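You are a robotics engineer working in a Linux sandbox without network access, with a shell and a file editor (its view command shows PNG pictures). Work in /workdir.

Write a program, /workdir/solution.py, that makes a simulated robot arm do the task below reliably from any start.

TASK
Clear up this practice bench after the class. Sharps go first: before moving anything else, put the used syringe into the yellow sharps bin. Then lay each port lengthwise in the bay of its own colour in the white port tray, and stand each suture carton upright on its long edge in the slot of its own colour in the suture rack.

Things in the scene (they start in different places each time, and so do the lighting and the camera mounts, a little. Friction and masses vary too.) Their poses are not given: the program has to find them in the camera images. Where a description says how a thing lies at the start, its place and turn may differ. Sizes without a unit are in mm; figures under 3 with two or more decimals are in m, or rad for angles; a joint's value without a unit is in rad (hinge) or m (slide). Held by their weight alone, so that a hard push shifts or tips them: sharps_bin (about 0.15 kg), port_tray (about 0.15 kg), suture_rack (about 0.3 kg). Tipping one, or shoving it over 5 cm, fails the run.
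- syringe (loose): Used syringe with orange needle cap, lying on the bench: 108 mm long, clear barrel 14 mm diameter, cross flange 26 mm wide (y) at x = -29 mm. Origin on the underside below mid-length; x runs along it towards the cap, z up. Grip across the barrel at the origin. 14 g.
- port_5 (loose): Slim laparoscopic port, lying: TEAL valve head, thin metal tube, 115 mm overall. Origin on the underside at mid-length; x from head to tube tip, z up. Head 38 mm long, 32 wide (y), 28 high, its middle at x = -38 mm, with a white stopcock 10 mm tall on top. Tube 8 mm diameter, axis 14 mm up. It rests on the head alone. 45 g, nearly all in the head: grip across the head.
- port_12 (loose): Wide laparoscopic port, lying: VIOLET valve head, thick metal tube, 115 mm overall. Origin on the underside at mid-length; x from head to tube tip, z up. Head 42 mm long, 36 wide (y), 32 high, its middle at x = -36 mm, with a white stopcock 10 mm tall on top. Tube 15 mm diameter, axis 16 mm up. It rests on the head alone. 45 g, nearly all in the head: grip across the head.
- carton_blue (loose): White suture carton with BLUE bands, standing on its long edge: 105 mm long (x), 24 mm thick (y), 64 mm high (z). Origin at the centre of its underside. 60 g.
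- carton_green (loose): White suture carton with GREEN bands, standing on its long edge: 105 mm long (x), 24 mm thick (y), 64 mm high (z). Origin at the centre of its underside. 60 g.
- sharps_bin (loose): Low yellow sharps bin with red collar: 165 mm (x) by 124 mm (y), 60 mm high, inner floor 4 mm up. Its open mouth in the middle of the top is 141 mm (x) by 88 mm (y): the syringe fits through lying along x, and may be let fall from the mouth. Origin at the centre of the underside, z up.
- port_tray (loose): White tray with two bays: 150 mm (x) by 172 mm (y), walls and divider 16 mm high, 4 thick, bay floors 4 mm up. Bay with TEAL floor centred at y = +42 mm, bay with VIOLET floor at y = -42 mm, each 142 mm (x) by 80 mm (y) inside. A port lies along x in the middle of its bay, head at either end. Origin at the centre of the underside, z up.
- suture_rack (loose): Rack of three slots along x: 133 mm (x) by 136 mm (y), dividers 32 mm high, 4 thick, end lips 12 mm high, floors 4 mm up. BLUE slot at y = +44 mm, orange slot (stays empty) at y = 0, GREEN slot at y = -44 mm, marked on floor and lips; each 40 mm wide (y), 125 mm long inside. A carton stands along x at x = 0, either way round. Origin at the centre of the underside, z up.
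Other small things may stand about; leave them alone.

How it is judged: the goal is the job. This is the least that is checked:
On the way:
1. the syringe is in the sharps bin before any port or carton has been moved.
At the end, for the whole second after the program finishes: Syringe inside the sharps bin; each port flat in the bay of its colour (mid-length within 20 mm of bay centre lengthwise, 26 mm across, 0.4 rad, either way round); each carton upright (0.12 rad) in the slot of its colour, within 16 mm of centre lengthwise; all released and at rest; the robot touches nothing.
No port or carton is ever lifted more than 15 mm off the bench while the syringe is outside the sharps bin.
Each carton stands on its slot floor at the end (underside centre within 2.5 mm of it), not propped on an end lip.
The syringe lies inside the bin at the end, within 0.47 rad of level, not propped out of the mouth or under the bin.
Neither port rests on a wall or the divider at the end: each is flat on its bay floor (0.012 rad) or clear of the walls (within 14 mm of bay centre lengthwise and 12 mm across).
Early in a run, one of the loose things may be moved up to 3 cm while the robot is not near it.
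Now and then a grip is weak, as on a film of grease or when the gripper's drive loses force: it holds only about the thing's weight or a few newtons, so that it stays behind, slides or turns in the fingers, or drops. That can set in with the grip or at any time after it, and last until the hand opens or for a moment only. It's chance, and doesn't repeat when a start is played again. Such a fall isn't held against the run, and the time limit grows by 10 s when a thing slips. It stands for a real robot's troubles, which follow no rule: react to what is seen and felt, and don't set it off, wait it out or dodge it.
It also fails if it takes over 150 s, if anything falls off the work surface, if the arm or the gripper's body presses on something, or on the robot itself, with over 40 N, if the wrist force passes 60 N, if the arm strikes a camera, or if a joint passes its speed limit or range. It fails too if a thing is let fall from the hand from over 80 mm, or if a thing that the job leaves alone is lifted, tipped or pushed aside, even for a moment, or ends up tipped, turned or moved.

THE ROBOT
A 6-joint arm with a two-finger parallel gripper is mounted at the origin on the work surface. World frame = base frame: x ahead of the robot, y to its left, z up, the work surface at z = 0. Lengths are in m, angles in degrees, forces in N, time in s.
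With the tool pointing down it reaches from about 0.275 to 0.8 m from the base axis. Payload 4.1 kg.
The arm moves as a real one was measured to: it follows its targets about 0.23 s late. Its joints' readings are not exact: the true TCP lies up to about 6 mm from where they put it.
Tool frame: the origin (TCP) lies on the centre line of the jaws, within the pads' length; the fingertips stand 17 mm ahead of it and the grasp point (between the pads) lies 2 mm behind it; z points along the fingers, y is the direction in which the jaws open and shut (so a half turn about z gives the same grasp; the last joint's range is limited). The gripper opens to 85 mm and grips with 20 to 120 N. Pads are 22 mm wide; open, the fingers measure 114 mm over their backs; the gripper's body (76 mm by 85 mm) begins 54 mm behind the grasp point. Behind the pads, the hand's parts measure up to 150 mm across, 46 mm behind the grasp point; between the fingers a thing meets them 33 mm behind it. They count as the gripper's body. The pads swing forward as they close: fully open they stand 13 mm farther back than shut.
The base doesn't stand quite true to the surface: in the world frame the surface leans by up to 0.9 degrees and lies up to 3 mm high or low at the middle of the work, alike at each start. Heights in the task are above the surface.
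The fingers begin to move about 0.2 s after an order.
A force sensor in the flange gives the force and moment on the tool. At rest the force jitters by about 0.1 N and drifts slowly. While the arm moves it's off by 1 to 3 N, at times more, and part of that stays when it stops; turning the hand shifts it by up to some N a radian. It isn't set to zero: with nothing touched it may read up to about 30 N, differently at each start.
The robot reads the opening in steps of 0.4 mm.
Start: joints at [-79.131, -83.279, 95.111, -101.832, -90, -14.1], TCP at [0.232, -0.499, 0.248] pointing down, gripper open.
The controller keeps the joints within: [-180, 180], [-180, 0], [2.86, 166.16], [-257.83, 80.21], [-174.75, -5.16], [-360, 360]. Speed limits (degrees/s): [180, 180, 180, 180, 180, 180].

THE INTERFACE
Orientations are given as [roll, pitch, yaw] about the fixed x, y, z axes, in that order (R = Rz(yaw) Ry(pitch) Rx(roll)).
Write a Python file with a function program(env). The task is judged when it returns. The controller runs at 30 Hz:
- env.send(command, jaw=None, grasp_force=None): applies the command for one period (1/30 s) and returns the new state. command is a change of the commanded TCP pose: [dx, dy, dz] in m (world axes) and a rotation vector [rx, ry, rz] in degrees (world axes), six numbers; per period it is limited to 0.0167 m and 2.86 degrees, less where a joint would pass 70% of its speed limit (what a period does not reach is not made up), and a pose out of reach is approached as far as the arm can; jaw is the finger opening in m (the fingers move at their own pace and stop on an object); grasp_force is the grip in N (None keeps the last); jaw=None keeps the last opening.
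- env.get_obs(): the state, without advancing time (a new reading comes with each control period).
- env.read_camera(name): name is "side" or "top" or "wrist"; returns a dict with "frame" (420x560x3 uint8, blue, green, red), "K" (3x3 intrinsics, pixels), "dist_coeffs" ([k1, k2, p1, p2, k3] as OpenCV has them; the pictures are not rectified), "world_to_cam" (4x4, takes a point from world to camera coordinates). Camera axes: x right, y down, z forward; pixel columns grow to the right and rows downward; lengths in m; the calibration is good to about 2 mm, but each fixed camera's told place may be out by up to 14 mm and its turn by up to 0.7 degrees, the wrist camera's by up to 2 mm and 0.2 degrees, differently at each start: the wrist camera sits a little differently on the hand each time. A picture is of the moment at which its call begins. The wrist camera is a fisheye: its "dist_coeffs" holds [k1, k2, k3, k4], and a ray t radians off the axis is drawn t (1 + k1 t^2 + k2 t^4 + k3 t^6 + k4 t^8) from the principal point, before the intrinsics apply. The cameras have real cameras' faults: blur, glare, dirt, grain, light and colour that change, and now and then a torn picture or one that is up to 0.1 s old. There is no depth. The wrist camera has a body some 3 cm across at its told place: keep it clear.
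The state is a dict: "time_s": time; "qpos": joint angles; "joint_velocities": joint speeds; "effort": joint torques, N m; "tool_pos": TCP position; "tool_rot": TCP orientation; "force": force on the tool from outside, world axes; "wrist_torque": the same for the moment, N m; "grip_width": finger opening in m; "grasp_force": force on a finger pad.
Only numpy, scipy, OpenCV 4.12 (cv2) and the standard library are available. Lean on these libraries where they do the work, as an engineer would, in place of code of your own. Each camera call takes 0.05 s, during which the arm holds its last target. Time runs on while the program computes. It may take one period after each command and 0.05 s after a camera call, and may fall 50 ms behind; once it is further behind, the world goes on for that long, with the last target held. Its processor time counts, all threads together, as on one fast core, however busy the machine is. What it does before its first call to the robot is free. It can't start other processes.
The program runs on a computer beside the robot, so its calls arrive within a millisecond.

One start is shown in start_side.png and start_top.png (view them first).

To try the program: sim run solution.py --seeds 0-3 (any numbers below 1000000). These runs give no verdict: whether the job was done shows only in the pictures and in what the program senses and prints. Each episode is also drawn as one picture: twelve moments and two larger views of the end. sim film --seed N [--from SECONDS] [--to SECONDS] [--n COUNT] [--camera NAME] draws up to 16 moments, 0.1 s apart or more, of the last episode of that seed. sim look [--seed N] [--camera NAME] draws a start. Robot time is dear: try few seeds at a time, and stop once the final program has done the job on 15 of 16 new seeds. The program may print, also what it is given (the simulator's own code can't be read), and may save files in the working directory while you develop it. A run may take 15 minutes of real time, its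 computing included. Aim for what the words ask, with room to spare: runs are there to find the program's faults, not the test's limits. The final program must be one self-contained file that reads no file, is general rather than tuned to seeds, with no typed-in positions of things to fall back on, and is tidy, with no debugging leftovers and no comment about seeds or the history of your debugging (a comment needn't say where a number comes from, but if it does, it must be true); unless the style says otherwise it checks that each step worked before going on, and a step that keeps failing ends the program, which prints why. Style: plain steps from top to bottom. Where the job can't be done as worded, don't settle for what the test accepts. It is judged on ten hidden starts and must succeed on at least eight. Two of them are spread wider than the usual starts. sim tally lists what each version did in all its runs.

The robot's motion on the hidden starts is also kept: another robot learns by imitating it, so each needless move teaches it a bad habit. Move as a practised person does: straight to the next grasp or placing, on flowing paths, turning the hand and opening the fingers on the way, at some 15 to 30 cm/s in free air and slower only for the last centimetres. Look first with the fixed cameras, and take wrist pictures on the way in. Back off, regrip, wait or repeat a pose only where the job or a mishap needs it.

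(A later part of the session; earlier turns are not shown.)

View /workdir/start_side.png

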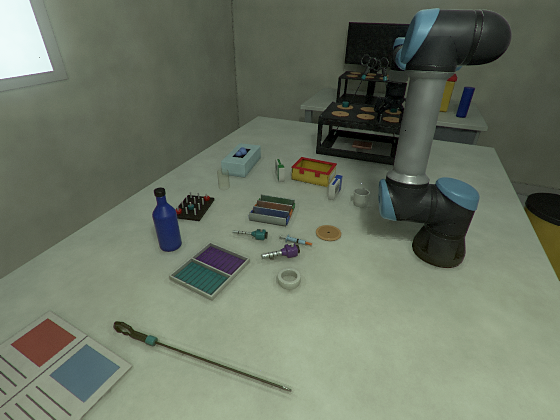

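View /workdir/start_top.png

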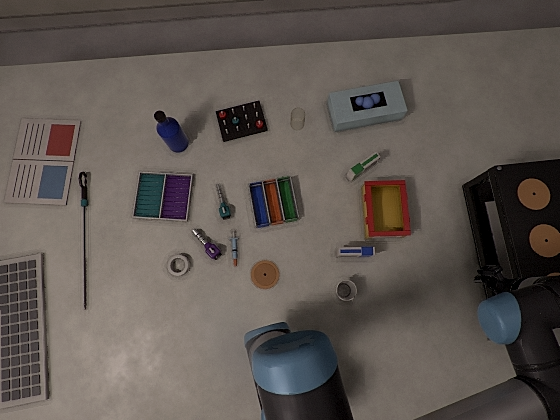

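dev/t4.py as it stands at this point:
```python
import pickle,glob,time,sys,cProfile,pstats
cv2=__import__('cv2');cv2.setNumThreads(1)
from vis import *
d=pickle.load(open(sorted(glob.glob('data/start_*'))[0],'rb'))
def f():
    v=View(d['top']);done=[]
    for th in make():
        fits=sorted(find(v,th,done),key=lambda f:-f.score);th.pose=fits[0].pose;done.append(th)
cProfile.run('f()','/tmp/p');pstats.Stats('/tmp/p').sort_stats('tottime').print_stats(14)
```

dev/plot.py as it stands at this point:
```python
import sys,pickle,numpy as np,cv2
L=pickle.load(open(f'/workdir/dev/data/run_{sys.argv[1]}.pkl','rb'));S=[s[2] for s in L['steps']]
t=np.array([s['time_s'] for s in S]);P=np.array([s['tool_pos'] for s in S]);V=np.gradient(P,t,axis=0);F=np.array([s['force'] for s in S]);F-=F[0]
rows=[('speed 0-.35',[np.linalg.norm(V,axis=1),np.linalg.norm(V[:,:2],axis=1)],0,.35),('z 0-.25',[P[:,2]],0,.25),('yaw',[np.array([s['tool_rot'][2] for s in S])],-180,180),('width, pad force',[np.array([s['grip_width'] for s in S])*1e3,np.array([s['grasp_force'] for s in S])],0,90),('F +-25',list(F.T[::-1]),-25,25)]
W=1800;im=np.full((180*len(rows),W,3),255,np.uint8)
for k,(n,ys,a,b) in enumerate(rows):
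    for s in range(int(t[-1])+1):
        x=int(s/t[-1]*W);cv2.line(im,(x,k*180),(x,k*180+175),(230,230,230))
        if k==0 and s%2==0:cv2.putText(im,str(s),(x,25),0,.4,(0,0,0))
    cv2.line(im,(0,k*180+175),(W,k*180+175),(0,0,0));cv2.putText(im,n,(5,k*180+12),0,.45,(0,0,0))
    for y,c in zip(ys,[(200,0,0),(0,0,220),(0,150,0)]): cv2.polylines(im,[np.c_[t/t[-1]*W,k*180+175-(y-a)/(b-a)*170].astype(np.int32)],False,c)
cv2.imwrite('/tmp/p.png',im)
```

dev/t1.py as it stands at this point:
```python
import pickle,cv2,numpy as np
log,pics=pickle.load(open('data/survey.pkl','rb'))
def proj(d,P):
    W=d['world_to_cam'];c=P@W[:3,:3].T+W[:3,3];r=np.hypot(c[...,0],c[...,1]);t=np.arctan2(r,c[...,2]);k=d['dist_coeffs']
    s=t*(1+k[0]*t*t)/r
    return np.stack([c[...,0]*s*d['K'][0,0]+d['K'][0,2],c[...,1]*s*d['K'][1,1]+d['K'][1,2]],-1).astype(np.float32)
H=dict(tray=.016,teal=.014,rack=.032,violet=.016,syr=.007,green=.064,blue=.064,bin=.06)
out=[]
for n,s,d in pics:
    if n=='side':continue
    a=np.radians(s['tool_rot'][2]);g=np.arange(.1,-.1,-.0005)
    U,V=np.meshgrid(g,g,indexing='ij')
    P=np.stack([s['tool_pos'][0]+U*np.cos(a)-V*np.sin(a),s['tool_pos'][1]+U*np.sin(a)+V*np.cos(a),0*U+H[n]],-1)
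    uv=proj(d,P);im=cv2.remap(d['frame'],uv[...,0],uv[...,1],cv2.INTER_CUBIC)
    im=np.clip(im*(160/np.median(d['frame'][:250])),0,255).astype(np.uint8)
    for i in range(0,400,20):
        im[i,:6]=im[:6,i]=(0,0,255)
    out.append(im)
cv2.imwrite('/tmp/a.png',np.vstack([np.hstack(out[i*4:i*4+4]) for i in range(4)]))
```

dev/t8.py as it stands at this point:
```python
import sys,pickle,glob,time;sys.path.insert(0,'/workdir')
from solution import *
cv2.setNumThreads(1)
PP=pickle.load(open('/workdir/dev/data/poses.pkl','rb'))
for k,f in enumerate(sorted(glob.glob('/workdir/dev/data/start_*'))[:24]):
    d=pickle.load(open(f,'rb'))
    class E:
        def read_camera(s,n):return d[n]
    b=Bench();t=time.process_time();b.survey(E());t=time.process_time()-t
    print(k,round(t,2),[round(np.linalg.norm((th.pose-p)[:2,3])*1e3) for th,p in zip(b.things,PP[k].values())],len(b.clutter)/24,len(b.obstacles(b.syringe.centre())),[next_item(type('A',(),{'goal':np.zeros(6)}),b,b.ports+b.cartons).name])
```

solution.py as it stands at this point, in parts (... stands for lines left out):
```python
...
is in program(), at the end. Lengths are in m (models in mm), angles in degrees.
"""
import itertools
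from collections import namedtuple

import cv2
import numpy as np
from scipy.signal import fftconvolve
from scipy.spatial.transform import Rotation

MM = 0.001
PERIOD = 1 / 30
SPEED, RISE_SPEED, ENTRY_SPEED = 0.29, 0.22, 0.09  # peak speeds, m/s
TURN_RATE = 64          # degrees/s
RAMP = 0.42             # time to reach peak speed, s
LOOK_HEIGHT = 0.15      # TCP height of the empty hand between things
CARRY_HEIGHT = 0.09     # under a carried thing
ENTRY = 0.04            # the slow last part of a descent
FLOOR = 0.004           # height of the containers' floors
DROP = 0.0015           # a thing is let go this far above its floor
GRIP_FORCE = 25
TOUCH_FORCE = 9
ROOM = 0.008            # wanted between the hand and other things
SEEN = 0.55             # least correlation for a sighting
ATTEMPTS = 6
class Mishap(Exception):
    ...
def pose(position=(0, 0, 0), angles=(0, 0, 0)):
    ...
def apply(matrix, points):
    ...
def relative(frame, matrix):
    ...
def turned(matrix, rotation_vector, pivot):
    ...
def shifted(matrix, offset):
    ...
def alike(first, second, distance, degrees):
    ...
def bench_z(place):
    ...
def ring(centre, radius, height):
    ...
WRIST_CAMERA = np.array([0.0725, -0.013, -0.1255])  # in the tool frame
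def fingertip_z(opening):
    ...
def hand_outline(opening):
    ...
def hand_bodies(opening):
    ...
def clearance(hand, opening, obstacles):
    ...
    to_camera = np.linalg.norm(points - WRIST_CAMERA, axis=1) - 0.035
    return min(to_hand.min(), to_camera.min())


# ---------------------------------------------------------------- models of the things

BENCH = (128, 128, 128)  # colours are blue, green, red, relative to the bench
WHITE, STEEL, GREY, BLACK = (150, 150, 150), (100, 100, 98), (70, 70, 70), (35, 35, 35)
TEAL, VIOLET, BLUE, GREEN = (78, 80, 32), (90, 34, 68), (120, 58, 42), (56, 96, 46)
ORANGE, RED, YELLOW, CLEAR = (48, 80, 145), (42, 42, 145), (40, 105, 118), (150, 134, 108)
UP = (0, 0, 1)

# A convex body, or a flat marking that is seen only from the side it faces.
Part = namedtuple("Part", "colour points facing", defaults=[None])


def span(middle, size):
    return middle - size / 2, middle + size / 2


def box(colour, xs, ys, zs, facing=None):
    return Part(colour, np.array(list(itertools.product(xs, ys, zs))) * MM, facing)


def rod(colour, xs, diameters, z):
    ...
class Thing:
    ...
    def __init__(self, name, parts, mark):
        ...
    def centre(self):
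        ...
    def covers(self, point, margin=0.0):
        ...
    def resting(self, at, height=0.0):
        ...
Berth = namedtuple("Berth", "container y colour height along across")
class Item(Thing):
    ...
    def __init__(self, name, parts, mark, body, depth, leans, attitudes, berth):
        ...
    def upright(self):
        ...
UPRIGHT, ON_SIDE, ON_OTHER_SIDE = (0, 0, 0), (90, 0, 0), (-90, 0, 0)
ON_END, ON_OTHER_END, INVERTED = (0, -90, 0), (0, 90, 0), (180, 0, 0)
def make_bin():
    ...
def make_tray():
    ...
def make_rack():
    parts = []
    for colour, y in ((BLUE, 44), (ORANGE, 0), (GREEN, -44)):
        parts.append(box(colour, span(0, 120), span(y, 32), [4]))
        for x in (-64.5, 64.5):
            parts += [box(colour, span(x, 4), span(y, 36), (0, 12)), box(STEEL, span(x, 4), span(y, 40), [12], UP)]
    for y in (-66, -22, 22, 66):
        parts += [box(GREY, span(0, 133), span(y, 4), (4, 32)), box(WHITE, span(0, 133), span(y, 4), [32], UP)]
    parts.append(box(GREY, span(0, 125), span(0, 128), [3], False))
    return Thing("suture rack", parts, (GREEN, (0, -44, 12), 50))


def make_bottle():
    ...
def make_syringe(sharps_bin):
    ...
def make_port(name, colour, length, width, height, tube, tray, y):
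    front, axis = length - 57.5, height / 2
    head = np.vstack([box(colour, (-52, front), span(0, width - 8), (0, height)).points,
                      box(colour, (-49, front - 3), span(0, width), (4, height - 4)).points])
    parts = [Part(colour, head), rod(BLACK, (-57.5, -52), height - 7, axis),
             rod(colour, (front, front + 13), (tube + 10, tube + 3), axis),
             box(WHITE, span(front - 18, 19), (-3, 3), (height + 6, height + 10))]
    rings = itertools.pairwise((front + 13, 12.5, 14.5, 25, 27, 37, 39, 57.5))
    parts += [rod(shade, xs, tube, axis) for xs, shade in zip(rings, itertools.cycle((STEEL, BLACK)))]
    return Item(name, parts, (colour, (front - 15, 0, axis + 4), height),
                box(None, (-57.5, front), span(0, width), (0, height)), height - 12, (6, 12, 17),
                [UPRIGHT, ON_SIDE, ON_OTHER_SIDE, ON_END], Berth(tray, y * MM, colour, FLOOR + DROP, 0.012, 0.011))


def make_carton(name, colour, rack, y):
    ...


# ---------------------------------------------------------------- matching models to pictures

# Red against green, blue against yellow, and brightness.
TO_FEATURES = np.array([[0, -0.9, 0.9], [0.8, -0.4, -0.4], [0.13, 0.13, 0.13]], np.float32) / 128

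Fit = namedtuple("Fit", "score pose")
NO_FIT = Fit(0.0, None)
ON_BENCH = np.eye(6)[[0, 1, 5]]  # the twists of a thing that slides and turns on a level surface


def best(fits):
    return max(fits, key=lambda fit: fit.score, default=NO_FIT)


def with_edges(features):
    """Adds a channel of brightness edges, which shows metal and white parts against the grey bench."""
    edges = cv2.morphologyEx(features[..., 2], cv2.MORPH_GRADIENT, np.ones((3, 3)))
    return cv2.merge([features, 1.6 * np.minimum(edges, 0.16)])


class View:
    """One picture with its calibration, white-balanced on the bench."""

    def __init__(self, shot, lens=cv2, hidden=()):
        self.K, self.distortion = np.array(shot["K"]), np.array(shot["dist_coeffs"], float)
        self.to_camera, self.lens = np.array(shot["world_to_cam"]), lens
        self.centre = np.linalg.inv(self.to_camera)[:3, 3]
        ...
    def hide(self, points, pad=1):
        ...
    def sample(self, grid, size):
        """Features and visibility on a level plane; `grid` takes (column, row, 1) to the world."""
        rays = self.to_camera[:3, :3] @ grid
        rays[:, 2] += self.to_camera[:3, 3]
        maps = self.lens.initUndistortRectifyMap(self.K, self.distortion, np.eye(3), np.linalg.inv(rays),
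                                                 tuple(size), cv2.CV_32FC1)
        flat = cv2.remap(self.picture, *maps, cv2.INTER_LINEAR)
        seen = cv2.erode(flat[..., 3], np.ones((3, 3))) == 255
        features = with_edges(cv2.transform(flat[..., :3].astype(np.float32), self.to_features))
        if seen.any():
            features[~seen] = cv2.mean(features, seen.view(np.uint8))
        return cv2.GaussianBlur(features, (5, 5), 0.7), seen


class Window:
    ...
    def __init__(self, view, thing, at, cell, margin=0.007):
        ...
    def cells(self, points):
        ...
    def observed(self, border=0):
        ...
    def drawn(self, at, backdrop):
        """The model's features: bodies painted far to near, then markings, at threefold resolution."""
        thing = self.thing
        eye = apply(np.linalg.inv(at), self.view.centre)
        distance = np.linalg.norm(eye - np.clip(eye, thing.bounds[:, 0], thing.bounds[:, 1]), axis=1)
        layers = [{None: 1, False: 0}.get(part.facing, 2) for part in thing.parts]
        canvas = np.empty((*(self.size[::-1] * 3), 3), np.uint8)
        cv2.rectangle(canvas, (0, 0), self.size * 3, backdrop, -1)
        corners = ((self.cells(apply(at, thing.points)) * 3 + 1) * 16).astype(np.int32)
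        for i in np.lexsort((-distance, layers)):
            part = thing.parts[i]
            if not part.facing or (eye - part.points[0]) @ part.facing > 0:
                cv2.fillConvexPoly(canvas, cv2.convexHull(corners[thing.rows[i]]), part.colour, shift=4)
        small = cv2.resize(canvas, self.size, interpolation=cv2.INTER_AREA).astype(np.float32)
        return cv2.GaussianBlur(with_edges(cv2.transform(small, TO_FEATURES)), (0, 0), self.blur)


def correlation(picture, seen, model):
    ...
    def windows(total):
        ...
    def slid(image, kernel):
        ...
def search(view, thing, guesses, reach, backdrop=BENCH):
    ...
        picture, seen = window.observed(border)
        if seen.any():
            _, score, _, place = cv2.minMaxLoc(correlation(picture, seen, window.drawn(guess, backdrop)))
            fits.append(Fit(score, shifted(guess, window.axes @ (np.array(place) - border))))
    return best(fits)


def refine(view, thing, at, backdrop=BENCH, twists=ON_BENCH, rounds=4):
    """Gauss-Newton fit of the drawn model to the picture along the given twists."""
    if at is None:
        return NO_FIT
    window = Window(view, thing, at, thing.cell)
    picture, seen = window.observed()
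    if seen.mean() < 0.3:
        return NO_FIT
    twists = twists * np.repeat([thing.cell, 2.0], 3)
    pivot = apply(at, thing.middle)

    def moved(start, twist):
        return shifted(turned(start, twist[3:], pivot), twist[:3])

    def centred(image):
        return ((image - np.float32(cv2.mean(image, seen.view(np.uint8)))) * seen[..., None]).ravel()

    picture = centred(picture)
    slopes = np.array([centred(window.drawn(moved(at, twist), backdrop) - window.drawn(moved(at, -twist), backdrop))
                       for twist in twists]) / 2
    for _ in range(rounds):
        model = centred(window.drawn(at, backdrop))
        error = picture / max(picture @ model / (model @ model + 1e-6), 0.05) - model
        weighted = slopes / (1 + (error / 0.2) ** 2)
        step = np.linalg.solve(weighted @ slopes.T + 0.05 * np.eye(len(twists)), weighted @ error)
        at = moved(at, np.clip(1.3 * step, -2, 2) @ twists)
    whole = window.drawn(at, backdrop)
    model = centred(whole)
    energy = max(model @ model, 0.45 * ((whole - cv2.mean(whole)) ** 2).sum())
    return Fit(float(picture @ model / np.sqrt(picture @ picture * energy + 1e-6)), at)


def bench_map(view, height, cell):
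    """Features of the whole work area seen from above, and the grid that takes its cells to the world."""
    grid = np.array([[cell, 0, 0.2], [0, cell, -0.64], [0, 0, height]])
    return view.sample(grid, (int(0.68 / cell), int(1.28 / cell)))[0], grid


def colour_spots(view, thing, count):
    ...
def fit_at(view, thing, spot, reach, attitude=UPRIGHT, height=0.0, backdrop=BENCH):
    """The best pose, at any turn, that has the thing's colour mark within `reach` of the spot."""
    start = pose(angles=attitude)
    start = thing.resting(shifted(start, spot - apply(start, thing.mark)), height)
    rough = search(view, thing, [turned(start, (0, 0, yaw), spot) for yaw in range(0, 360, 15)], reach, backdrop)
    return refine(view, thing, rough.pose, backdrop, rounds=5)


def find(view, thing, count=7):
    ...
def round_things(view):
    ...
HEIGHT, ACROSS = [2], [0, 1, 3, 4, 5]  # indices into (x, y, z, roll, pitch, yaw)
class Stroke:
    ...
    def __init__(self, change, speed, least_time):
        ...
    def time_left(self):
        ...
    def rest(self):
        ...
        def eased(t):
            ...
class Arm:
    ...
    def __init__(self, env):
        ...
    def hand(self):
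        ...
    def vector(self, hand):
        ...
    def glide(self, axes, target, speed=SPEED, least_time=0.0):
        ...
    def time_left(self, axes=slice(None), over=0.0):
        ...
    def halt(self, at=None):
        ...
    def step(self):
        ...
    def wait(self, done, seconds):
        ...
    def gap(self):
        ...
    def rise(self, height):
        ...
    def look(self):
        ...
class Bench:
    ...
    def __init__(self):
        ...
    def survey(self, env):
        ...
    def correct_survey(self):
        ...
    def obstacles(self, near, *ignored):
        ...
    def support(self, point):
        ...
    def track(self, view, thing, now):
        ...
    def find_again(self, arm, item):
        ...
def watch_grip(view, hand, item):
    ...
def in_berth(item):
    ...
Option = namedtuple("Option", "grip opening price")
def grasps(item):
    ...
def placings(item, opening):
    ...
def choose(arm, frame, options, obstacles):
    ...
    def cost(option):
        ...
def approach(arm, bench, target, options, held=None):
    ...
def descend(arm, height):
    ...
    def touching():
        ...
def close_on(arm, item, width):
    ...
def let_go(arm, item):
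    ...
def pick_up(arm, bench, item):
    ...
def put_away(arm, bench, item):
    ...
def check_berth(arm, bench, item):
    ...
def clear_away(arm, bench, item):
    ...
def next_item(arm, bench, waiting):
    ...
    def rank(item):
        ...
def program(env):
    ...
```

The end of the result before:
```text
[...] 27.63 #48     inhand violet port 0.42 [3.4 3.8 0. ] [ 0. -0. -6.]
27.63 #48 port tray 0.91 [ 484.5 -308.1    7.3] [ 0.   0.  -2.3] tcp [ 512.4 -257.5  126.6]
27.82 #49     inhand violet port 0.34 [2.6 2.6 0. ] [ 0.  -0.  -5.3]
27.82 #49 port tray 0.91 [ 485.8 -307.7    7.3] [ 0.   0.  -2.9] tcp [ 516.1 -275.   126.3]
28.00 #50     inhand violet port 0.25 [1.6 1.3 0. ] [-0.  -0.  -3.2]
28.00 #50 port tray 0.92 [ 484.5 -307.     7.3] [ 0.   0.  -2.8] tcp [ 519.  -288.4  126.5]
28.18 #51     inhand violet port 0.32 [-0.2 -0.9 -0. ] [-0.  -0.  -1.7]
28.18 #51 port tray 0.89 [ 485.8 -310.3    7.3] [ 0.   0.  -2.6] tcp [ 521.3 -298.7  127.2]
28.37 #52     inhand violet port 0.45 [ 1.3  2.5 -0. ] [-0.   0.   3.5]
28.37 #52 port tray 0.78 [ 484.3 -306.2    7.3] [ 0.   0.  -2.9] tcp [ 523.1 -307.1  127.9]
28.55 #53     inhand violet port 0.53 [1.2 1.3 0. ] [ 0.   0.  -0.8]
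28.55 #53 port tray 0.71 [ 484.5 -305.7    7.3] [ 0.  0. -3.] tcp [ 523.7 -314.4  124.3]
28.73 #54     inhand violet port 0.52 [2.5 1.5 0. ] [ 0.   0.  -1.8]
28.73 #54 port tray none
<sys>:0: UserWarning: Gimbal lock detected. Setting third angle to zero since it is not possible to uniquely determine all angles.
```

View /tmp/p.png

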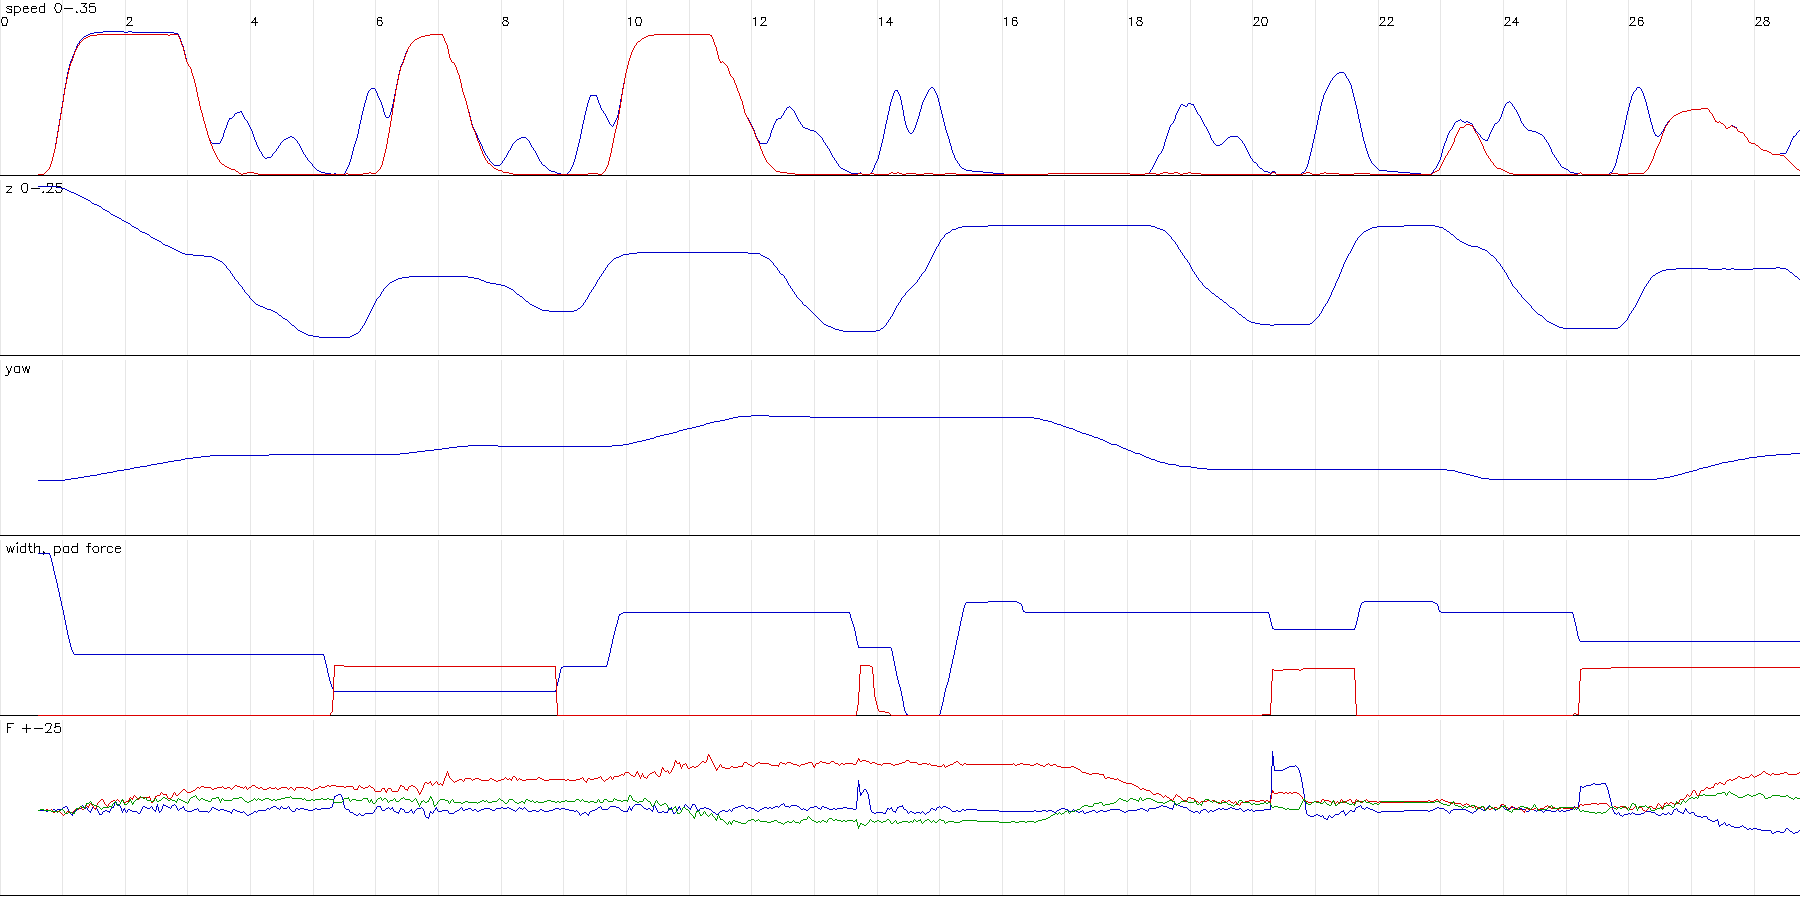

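```bash
cd /workdir; cat > dev/ov.py <<'E'
import sys,pickle;sys.path.insert(0,'/workdir')
from solution import *
L=pickle.load(open(f'/workdir/dev/data/run_{sys.argv[1]}.pkl','rb'));T={t.name:t for t in Bench().things};out=[]
for i in map(int,sys.argv[2].split(',')):
    n,st,d,_=L['pics'][i];im=cv2.imdecode(d['frame'],1);im=np.clip(im*(150/np.median(im[:250])),0,255).astype(np.uint8)
    ev=[e for e in L['events'] if e[0]=='refine' and e[2]==i and e[6] is not None]
    for e in ev[:3] if len(sys.argv)<4 else []:
        if e[3] not in T: continue
        for p in T[e[3]].parts:
            loc=apply(d['world_to_cam']@e[6],p.points)
            px=(cv2.fisheye if n=='wrist' else cv2).projectPoints(loc[None],np.zeros(3),np.zeros(3),d['K'],np.array(d['dist_coeffs']))[0].reshape(-1,2)
            cv2.polylines(im,[cv2.convexHull(px.astype(np.int32))],True,(0,255,255) if e[7] else (0,0,255))
    cv2.putText(im,f"#{i} {st['time_s']:.1f}",(5,15),0,.5,(0,0,255));out.append(im)
while len(out)%3: out.append(0*out[0])
cv2.imwrite('/tmp/a.png',np.vstack([np.hstack(out[i:i+3]) for i in range(0,len(out),3)]))
E
python3 dev/ov.py a_930 9,11,13,14,19,20,38,46,53
```

View /tmp/a.png

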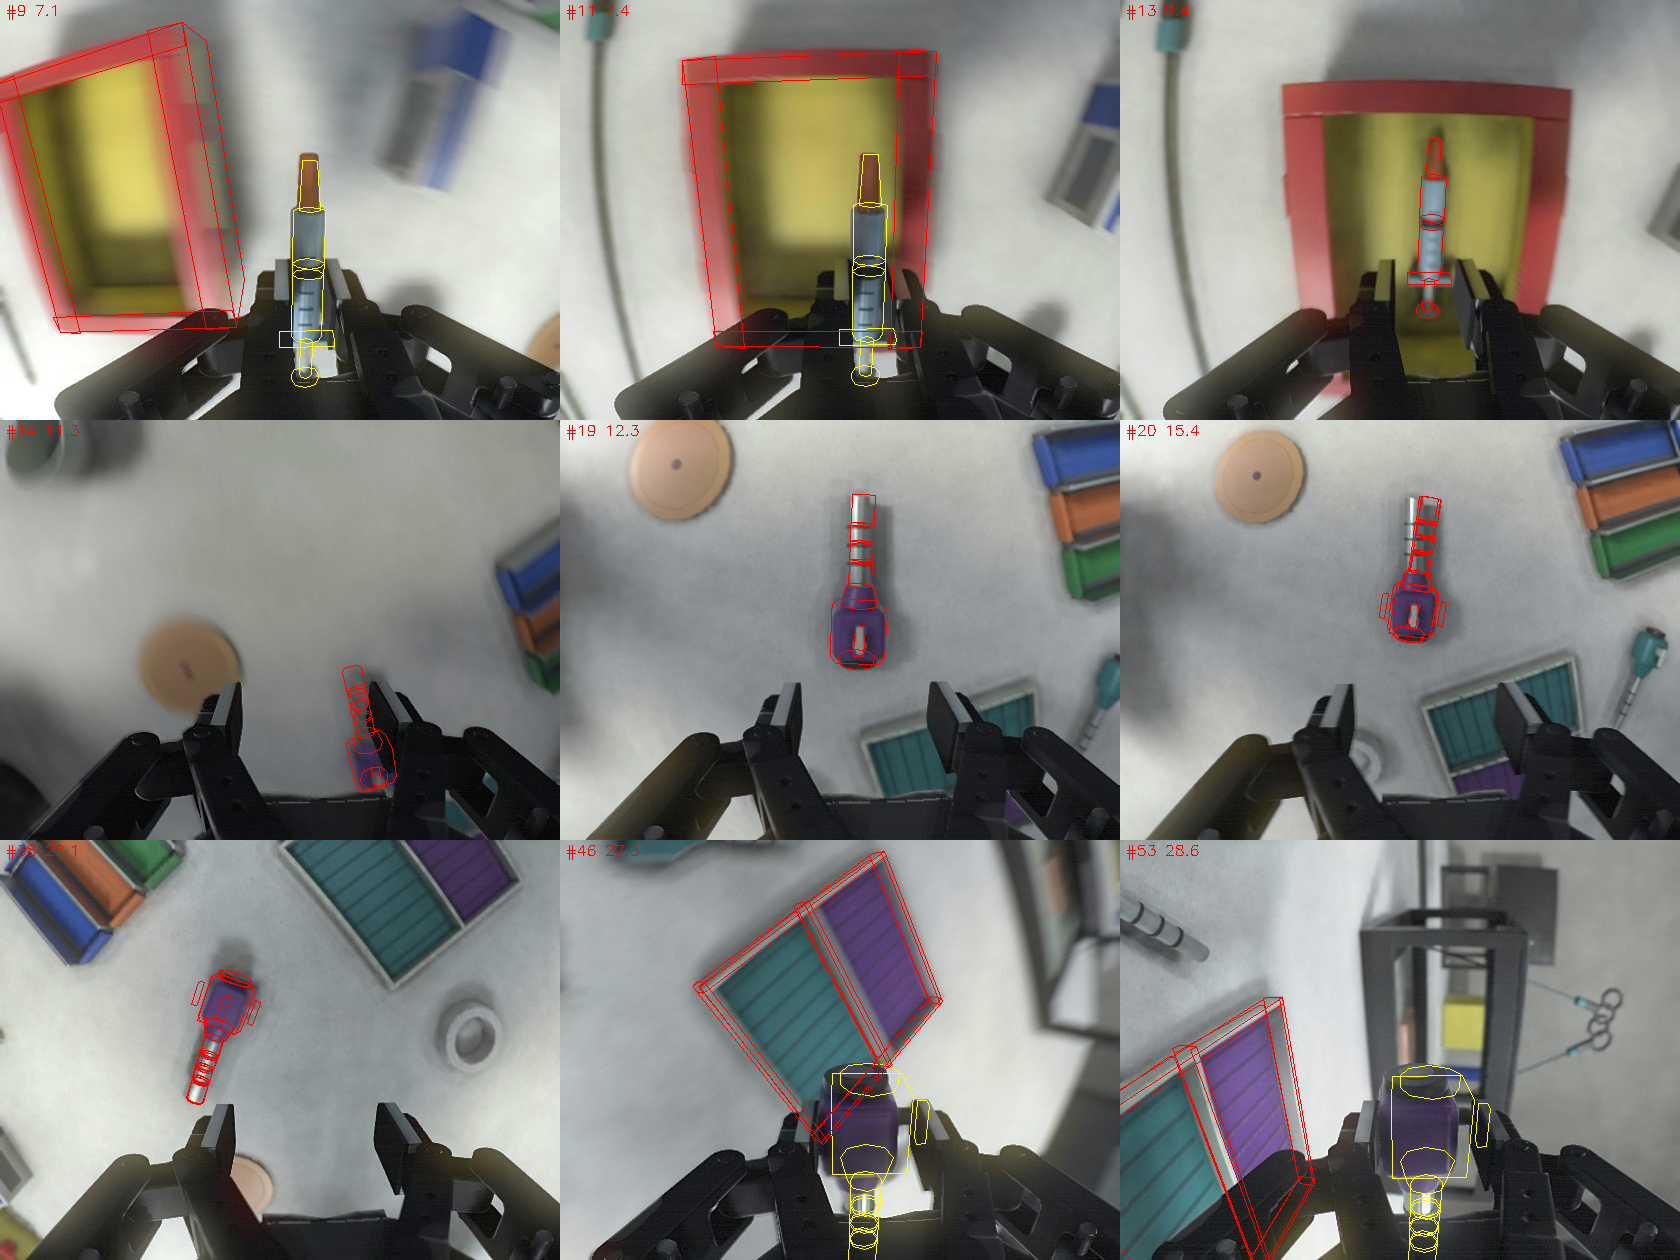

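```bash
cd /workdir; cat > dev/t9.py <<'E'
import sys,pickle,glob,time;sys.path.insert(0,'/workdir')
import solution as S
from solution import *
cv2.setNumThreads(1)
np.set_printoptions(precision=1,suppress=True,linewidth=220)
PP=pickle.load(open('/workdir/dev/data/poses.pkl','rb'))
D=[pickle.load(open(f,'rb')) for f in sorted(glob.glob('/workdir/dev/data/start_*'))[:24]]
V=[(View(d['top']),View(d['side'])) for d in D]
L=pickle.load(open('/workdir/dev/data/run_a_930.pkl','rb'))
def yaw(p):return np.degrees(np.arctan2(p[1,0],p[0,0]))
def port(colour,length,width,height,tube,shade,core,headk=1):
    front, axis = length - 57.5, height / 2;colour=tuple(int(c*headk) for c in colour)
    head = np.vstack([box(colour, (-52, front), span(0, width - 8), (0, height)).points, box(colour, (-49, front - 3), span(0, width), (4, height - 4)).points])
    parts = [Part(colour, head), rod(BLACK, (-57.5, -52), height - 7, axis), rod(colour, (front, front + 13), (tube + 10, tube + 3), axis), box(WHITE, span(front - 18, 19), (-3, 3), (height + 6, height + 10))]
    rings = list(itertools.pairwise((front + 13, 12.5, 14.5, 25, 27, 37, 39, 57.5)))
    parts += [rod(s, xs, tube, axis) for xs, s in zip(rings, itertools.cycle(((shade,)*3, BLACK)))]
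    if core: parts+=[rod((core,)*3,xs,tube*.55,axis)._replace(facing=(0,0,1)) for xs in rings[::2]]
    return Thing('p',parts,(colour, (front - 15, 0, axis + 4), height))
for shade,core in [(100,0),(128,0),(150,0),(175,0),(90,160),(70,180),(100,200)]:
    errs=[];sc=[];marg=[]
    for n,th in(('violet',port(VIOLET,42,36,32,15,shade,core)),('teal',port(TEAL,38,32,28,8,shade,core))):
        for k,(vt,vs) in enumerate(V):
            m=apply(PP[k][n],th.mark);a=fit_at(vt,th,m,.012);b=fit_at(vs,th,m,.06)
            errs.append(((yaw(a.pose)-yaw(PP[k][n])+180)%360-180,(yaw(a.pose)-yaw(b.pose)+180)%360-180));sc.append(a.score)
    e=np.abs(errs);th=port(VIOLET,42,36,32,15,shade,core);w=[]
    for i in (15,16,17,18,19,20,21,22,26,30,34):
        n,st,d,_=L['pics'][i];H=pose(st['tool_pos'],st['tool_rot'])
        v=View(dict(d,frame=cv2.imdecode(d['frame'],1)),cv2.fisheye,[apply(H,b) for b in hand_bodies(st['grip_width'])])
        f=fit_at(v,th,np.array([.435,-.137,.026]),.02);w.append(yaw(f.pose))
    print(shade,core,'top flips',(e[:,0]>20).sum(),'side dis',(e[:,1]>20).sum(),'median',np.median(e[:,1]).round(1),'score',np.mean(sc).round(2),np.min(sc).round(2),np.array(w),round(f.score,2))
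E
OMP_NUM_THREADS=1 python3 dev/t9.py
```

```text
100 0 top flips 2 side dis 9 median 2.3 score 0.73 0.57 [75.  74.8 74.3 62.3 62.9 61.8 61.8 61.8 62.1 61.1 72.4] 0.62
128 0 top flips 11 side dis 20 median 6.5 score 0.72 0.6 [  75.3   74.8   74.    73.    73.3   69.6   69.8   69.7 -119.6 -120.2   71.6] 0.65
150 0 top flips 9 side dis 16 median 4.8 score 0.73 0.6 [75.5 75.3 74.9 74.3 74.5 71.3 71.5 71.4 73.2 72.6 73. ] 0.67
175 0 top flips 6 side dis 14 median 4.8 score 0.71 0.57 [75.6 75.5 75.4 75.  75.1 73.5 73.7 73.7 73.8 73.7 74.2] 0.68
90 160 top flips 4 side dis 10 median 2.1 score 0.74 0.5 [74.9 74.5 74.2 74.1 74.  72.6 72.7 72.6 73.1 72.8 73.3] 0.69
70 180 top flips 1 side dis 7 median 2.0 score 0.74 0.52 [75.  74.8 74.4 74.3 74.2 72.9 73.  72.9 73.3 73.2 73.5] 0.69
100 200 top flips 5 side dis 14 median 6.3 score 0.73 0.5 [75.  74.7 74.1 74.1 74.  72.3 72.4 72.4 72.9 72.8 73.3] 0.71
```

```bash
cd /workdir; python3 - <<'E'
s=open('solution.py').read()
a=s.index("def refine(");b=s.index("def bench_map")
s=s[:a]+'''def refine(view, thing, at, backdrop=BENCH, twists=ON_BENCH, tries=40):
    """Moves the pose along the twists until the drawn model correlates best with the picture."""
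    if at is None:
        return NO_FIT
    window = Window(view, thing, at, thing.cell)
    picture, seen = window.observed()
    if seen.mean() < 0.3:
        return NO_FIT
    twists = twists * np.repeat([1.3 * thing.cell, 3.5], 3)
    pivot = apply(at, (thing.middle + thing.mark) / 2 if isinstance(thing, Item) else thing.middle)

    def moved(amounts):
        twist = amounts @ twists
        return shifted(turned(at, twist[3:], pivot), twist[:3])

    def centred(image):
        return cv2.subtract(image, cv2.mean(image, mask), mask=mask, dst=np.zeros_like(image)).ravel()

    def mismatch(amounts):
        model = centred(window.drawn(moved(amounts), backdrop))
        return -(picture @ model) / (contrast * np.sqrt(max(model @ model, least_energy)))

    mask = seen.view(np.uint8)
    picture, whole = centred(picture), window.drawn(at, backdrop)
    contrast, least_energy = np.linalg.norm(picture) + 1e-6, 0.45 * ((whole - cv2.mean(whole)) ** 2).sum()
    simplex = np.vstack([np.zeros(len(twists)), np.eye(len(twists))]) - 0.25
    result = minimize(mismatch, simplex[0], method="Nelder-Mead",
                      options=dict(initial_simplex=simplex, maxfev=tries, xatol=0.15, fatol=0.01))
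    return Fit(-result.fun, moved(result.x), result.fun ** 2 * contrast ** 2 * thing.cell ** 2)


'''+s[b:]
s=s.replace("from scipy.signal","from scipy.optimize import minimize\nfrom scipy.signal").replace(", rounds=5)",")")
s=s.replace('''Fit = namedtuple("Fit", "score pose")''','''# `explained` is how much of the picture's contrast the model accounts for.
Fit = namedtuple("Fit", "score pose explained", defaults=[0.0])''')
s=s.replace('''    rings = itertools.pairwise((front + 13, 12.5, 14.5, 25, 27, 37, 39, 57.5))
    parts += [rod(shade, xs, tube, axis) for xs, shade in zip(rings, itertools.cycle((STEEL, BLACK)))]
''','''    parts += [rod(GREY, (front + 13, 57.5), tube, axis)]
    parts += [rod(SHINE, xs, 0.55 * tube, axis)._replace(layer=2)
              for xs in ((front + 13, 12.5), (14.5, 25), (27, 37), (39, 57.5))]
''')
s=s.replace('''WHITE, STEEL, GREY, BLACK = (150, 150, 150), (100, 100, 98), (70, 70, 70), (35, 35, 35)''','''SHINE, WHITE, STEEL, GREY, BLACK = ((level,) * 3 for level in (180, 150, 100, 70, 35))''')
s=s.replace('''# A convex body, or a flat marking that is seen only from the side it faces.
Part = namedtuple("Part", "colour points facing", defaults=[None])''','''# A convex body, or a flat marking that is seen only from the side it faces. Higher layers are painted later.
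Part = namedtuple("Part", "colour points facing layer", defaults=[None, 1])''')
s=s.replace("* MM, facing)","* MM, facing, 2 if facing else 1)").replace("[3], False))","[3])._replace(layer=0))")
s=s.replace("        layers = [{None: 1, False: 0}.get(part.facing, 2) for part in thing.parts]\n","").replace("(-distance, layers)","(-distance, [part.layer for part in thing.parts])")
s=s.replace("bodies painted far to near, then markings, at","painted layer by layer, far to near, at")
open('solution.py','w').write(s)
s=open('dev/t9.py').read()
s=s.replace("[(100,0),(128,0),(150,0),(175,0),(90,160),(70,180),(100,200)]","[(70,180),(0,0)]").replace("    front, axis =","    if not shade: return make_port('p',colour,length,width,height,tube,None,0)\n    front, axis =").replace("_replace(facing=(0,0,1))","_replace(layer=2)")
s+="""
t=time.process_time();[refine(v,th,f.pose) for i in range(10)];print((time.process_time()-t)*100,'ms')
"""
open('dev/t9.py','w').write(s)
E
OMP_NUM_THREADS=1 python3 dev/t9.py;OMP_NUM_THREADS=1 python3 dev/t8.py
```

```text
70 180 top flips 1 side dis 8 median 1.9 score 0.76 0.68 [74.  73.2 73.1 72.4 73.5 70.2 70.1 70.1 71.  70.8 71.7] 0.71
0 0 top flips 3 side dis 9 median 2.1 score 0.75 0.66 [73.1 73.1 73.2 72.4 73.5 70.  70.1 70.1 71.1 70.7 71.3] 0.71
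101.17537579999976 ms
0 2.33 [1, 0, 2, 1, 1, 1, 2, 1] 13.0 1273 ['violet port']
1 4.85 [0, 0, 1, 0, 0, 1, 3, 1] 13.0 1669 ['teal port']
2 4.9 [1, 1, 3, 1, 1, 3, 1, 0] 13.0 791 ['teal port']
3 2.19 [0, 1, 3, 0, 1, 0, 1, 1] 9.0 1303 ['teal port']
4 4.27 [1, 0, 2, 1, 0, 1, 1, 0] 2.0 2496 ['violet port']
5 3.69 [0, 1, 2, 0, 0, 2, 2, 0] 13.0 1478 ['violet port']
6 2.53 [0, 0, 1, 0, 0, 2, 1, 0] 13.0 1746 ['teal port']
7 4.12 [1, 1, 10, 1, 0, 1, 1, 17] 13.0 2170 ['violet port']
8 2.6 [0, 0, 3, 1, 0, 1, 1, 0] 13.0 1152 ['violet port']
9 2.32 [0, 1, 3, 0, 0, 2, 0, 0] 13.0 2459 ['violet port']
10 1.99 [1, 1, 3, 1, 0, 1, 0, 0] 13.0 1868 ['teal port']
11 2.97 [1, 1, 8, 1, 0, 1, 1, 0] 13.0 1457 ['teal port']
12 2.27 [1, 2, 1, 0, 0, 1, 1, 0] 13.0 2189 ['teal port']
13 2.23 [1, 1, 1, 1, 1, 0, 2, 0] 13.0 2231 ['teal port']
14 3.91 [0, 1, 3, 0, 0, 64, 2, 0] 13.0 1216 ['teal port']
15 4.73 [1, 1, 1, 0, 0, 2, 2, 21] 13.0 1747 ['violet port']
16 3.83 [0, 1, 2, 0, 0, 4, 1, 1] 13.0 1382 ['violet port']
17 3.32 [0, 0, 0, 0, 0, 1, 69, 1] 13.0 1551 ['violet port']
18 2.15 [1, 0, 3, 0, 0, 1, 3, 0] 13.0 2186 ['violet port']
19 2.23 [0, 0, 1, 0, 1, 5, 0, 0] 13.0 2369 ['teal port']
20 2.07 [0, 0, 0, 1, 1, 1, 1, 0] 13.0 681 ['teal port']
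21 4.24 [0, 2, 1, 0, 0, 2, 3, 0] 4.0 1583 ['violet port']
22 3.15 [0, 1, 3, 0, 1, 1, 1, 1] 15.0 1037 ['violet port']
23 5.32 [0, 1, 1, 0, 1, 63, 0, 1] 4.0 1837 ['violet port']
```

```bash
cd /workdir; cat > dev/t4.py <<'E'
import sys,pickle,glob,cProfile,pstats;sys.path.insert(0,'/workdir')
from solution import *
cv2.setNumThreads(1)
d=pickle.load(open(sorted(glob.glob('/workdir/dev/data/start_*'))[0],'rb'))
class E:
    def read_camera(s,n):return d[n]
b=Bench()
cProfile.run('b.survey(E())','/tmp/p');pstats.Stats('/tmp/p').sort_stats('tottime').print_stats(14)
E
OMP_NUM_THREADS=1 python3 dev/t4.py | tail -22 | cut -c1-150
```

```text
         155325 function calls (155301 primitive calls) in 2.336 seconds

   Ordered by: internal time
   List reduced from 327 to 14 due to restriction <14>

   ncalls  tottime  percall  cumtime  percall filename:lineno(function)
      317    0.617    0.002    0.617    0.002 {subtract}
      502    0.124    0.000    0.124    0.000 {built-in method scipy.fft._pocketfft.pypocketfft.r2c}
      533    0.097    0.000    0.554    0.001 /workdir/solution.py:352(drawn)
      251    0.091    0.000    0.091    0.000 {built-in method scipy.fft._pocketfft.pypocketfft.c2r}
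      786    0.086    0.000    0.086    0.000 {GaussianBlur}
      533    0.073    0.000    0.073    0.000 {resize}
      768    0.064    0.000    0.064    0.000 {morphologyEx}
     3663    0.054    0.000    0.054    0.000 {method 'reduce' of 'numpy.ufunc' objects}
     4681    0.041    0.000    0.041    0.000 {fillConvexPoly}
      758    0.041    0.000    0.041    0.000 /workdir/solution.py:342(cells)
      533    0.038    0.000    0.038    0.000 {Rodrigues}
      216    0.036    0.000    0.515    0.002 /workdir/solution.py:368(correlation)
     2580    0.035    0.000    0.035    0.000 {method 'astype' of 'numpy.ndarray' objects}
```

```bash
cd /workdir; python3 - <<'E'
s=open('solution.py').read()
s=s.replace('''        return cv2.subtract(image, cv2.mean(image, mask), mask=mask, dst=np.zeros_like(image)).ravel()
''','''        values = image.reshape(-1, 4).take(visible, axis=0)
        return (values - evenly @ values).ravel()
''').replace('''    mask = seen.view(np.uint8)
''','''    visible = np.flatnonzero(seen)
    evenly = np.full(len(visible), 1 / len(visible), np.float32)
''')
s=s.replace("canvas = np.empty((*(self.size[::-1] * 3), 3), np.uint8)","canvas = np.empty((*(self.size[::-1] * 3), 4), np.uint8)")
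s=s.replace('''        return cv2.GaussianBlur(with_edges(cv2.transform(small, TO_FEATURES)), (0, 0), self.blur)''','''        return cv2.GaussianBlur(features_of(small[..., :3], TO_FEATURES, small[..., 3] / 255), (0, 0), self.blur)''')
a=s.index("def with_edges");b=s.index("class View")
s=s[:a]+'''def features_of(colours, to_features, glitter=0.0):
    """Two colour channels, brightness, and edges, which show metal and white parts against the grey bench."""
    features = cv2.transform(colours.astype(np.float32), to_features)
    edges = cv2.morphologyEx(features[..., 2], cv2.MORPH_GRADIENT, np.ones((3, 3)))
    return cv2.merge([features, 0.26 * np.clip(edges / 0.16, glitter, 1)])


'''+s[b:]
s=s.replace("with_edges(cv2.transform(flat[..., :3].astype(np.float32), self.to_features))","features_of(flat[..., :3], self.to_features)")
open('solution.py','w').write(s)
s=open('dev/t9.py').read()
s=s.replace("[(70,180),(0,0)]","[(70,180),(100,0),(115,0),(128,0),(90,160),(100,140)]").replace("((shade,)*3, BLACK)","((shade,)*3+(255,), BLACK+(255,))").replace("(core,)*3","(core,)*3+(255,)")
open('dev/t9.py','w').write(s)
E
OMP_NUM_THREADS=1 python3 dev/t9.py
```

```text
70 180 top flips 0 side dis 4 median 1.9 score 0.76 0.69 [73.4 72.6 73.2 72.8 72.9 70.1 70.3 70.3 70.7 70.7 71.7] 0.74
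100 0 top flips 0 side dis 5 median 1.4 score 0.75 0.63 [70.6 71.5 71.5 71.2 71.7 68.3 69.2 69.3 69.2 69.6 69.9] 0.69
115 0 top flips 1 side dis 8 median 1.8 score 0.75 0.63 [72.3 72.8 72.  71.4 71.7 68.5 69.  69.  69.2 69.7 70.6] 0.7
128 0 top flips 2 side dis 9 median 2.2 score 0.75 0.64 [74.  72.8 72.4 71.7 72.5 68.9 69.7 69.3 69.8 69.9 70.8] 0.72
90 160 top flips 2 side dis 7 median 2.3 score 0.76 0.65 [72.8 72.4 73.1 72.6 73.3 70.  70.3 70.3 70.6 70.7 71.7] 0.74
100 140 top flips 2 side dis 7 median 1.9 score 0.76 0.65 [72.6 73.1 73.  72.3 72.9 69.4 70.  70.  70.4 70.6 71.3] 0.73
34.194275800000185 ms
```

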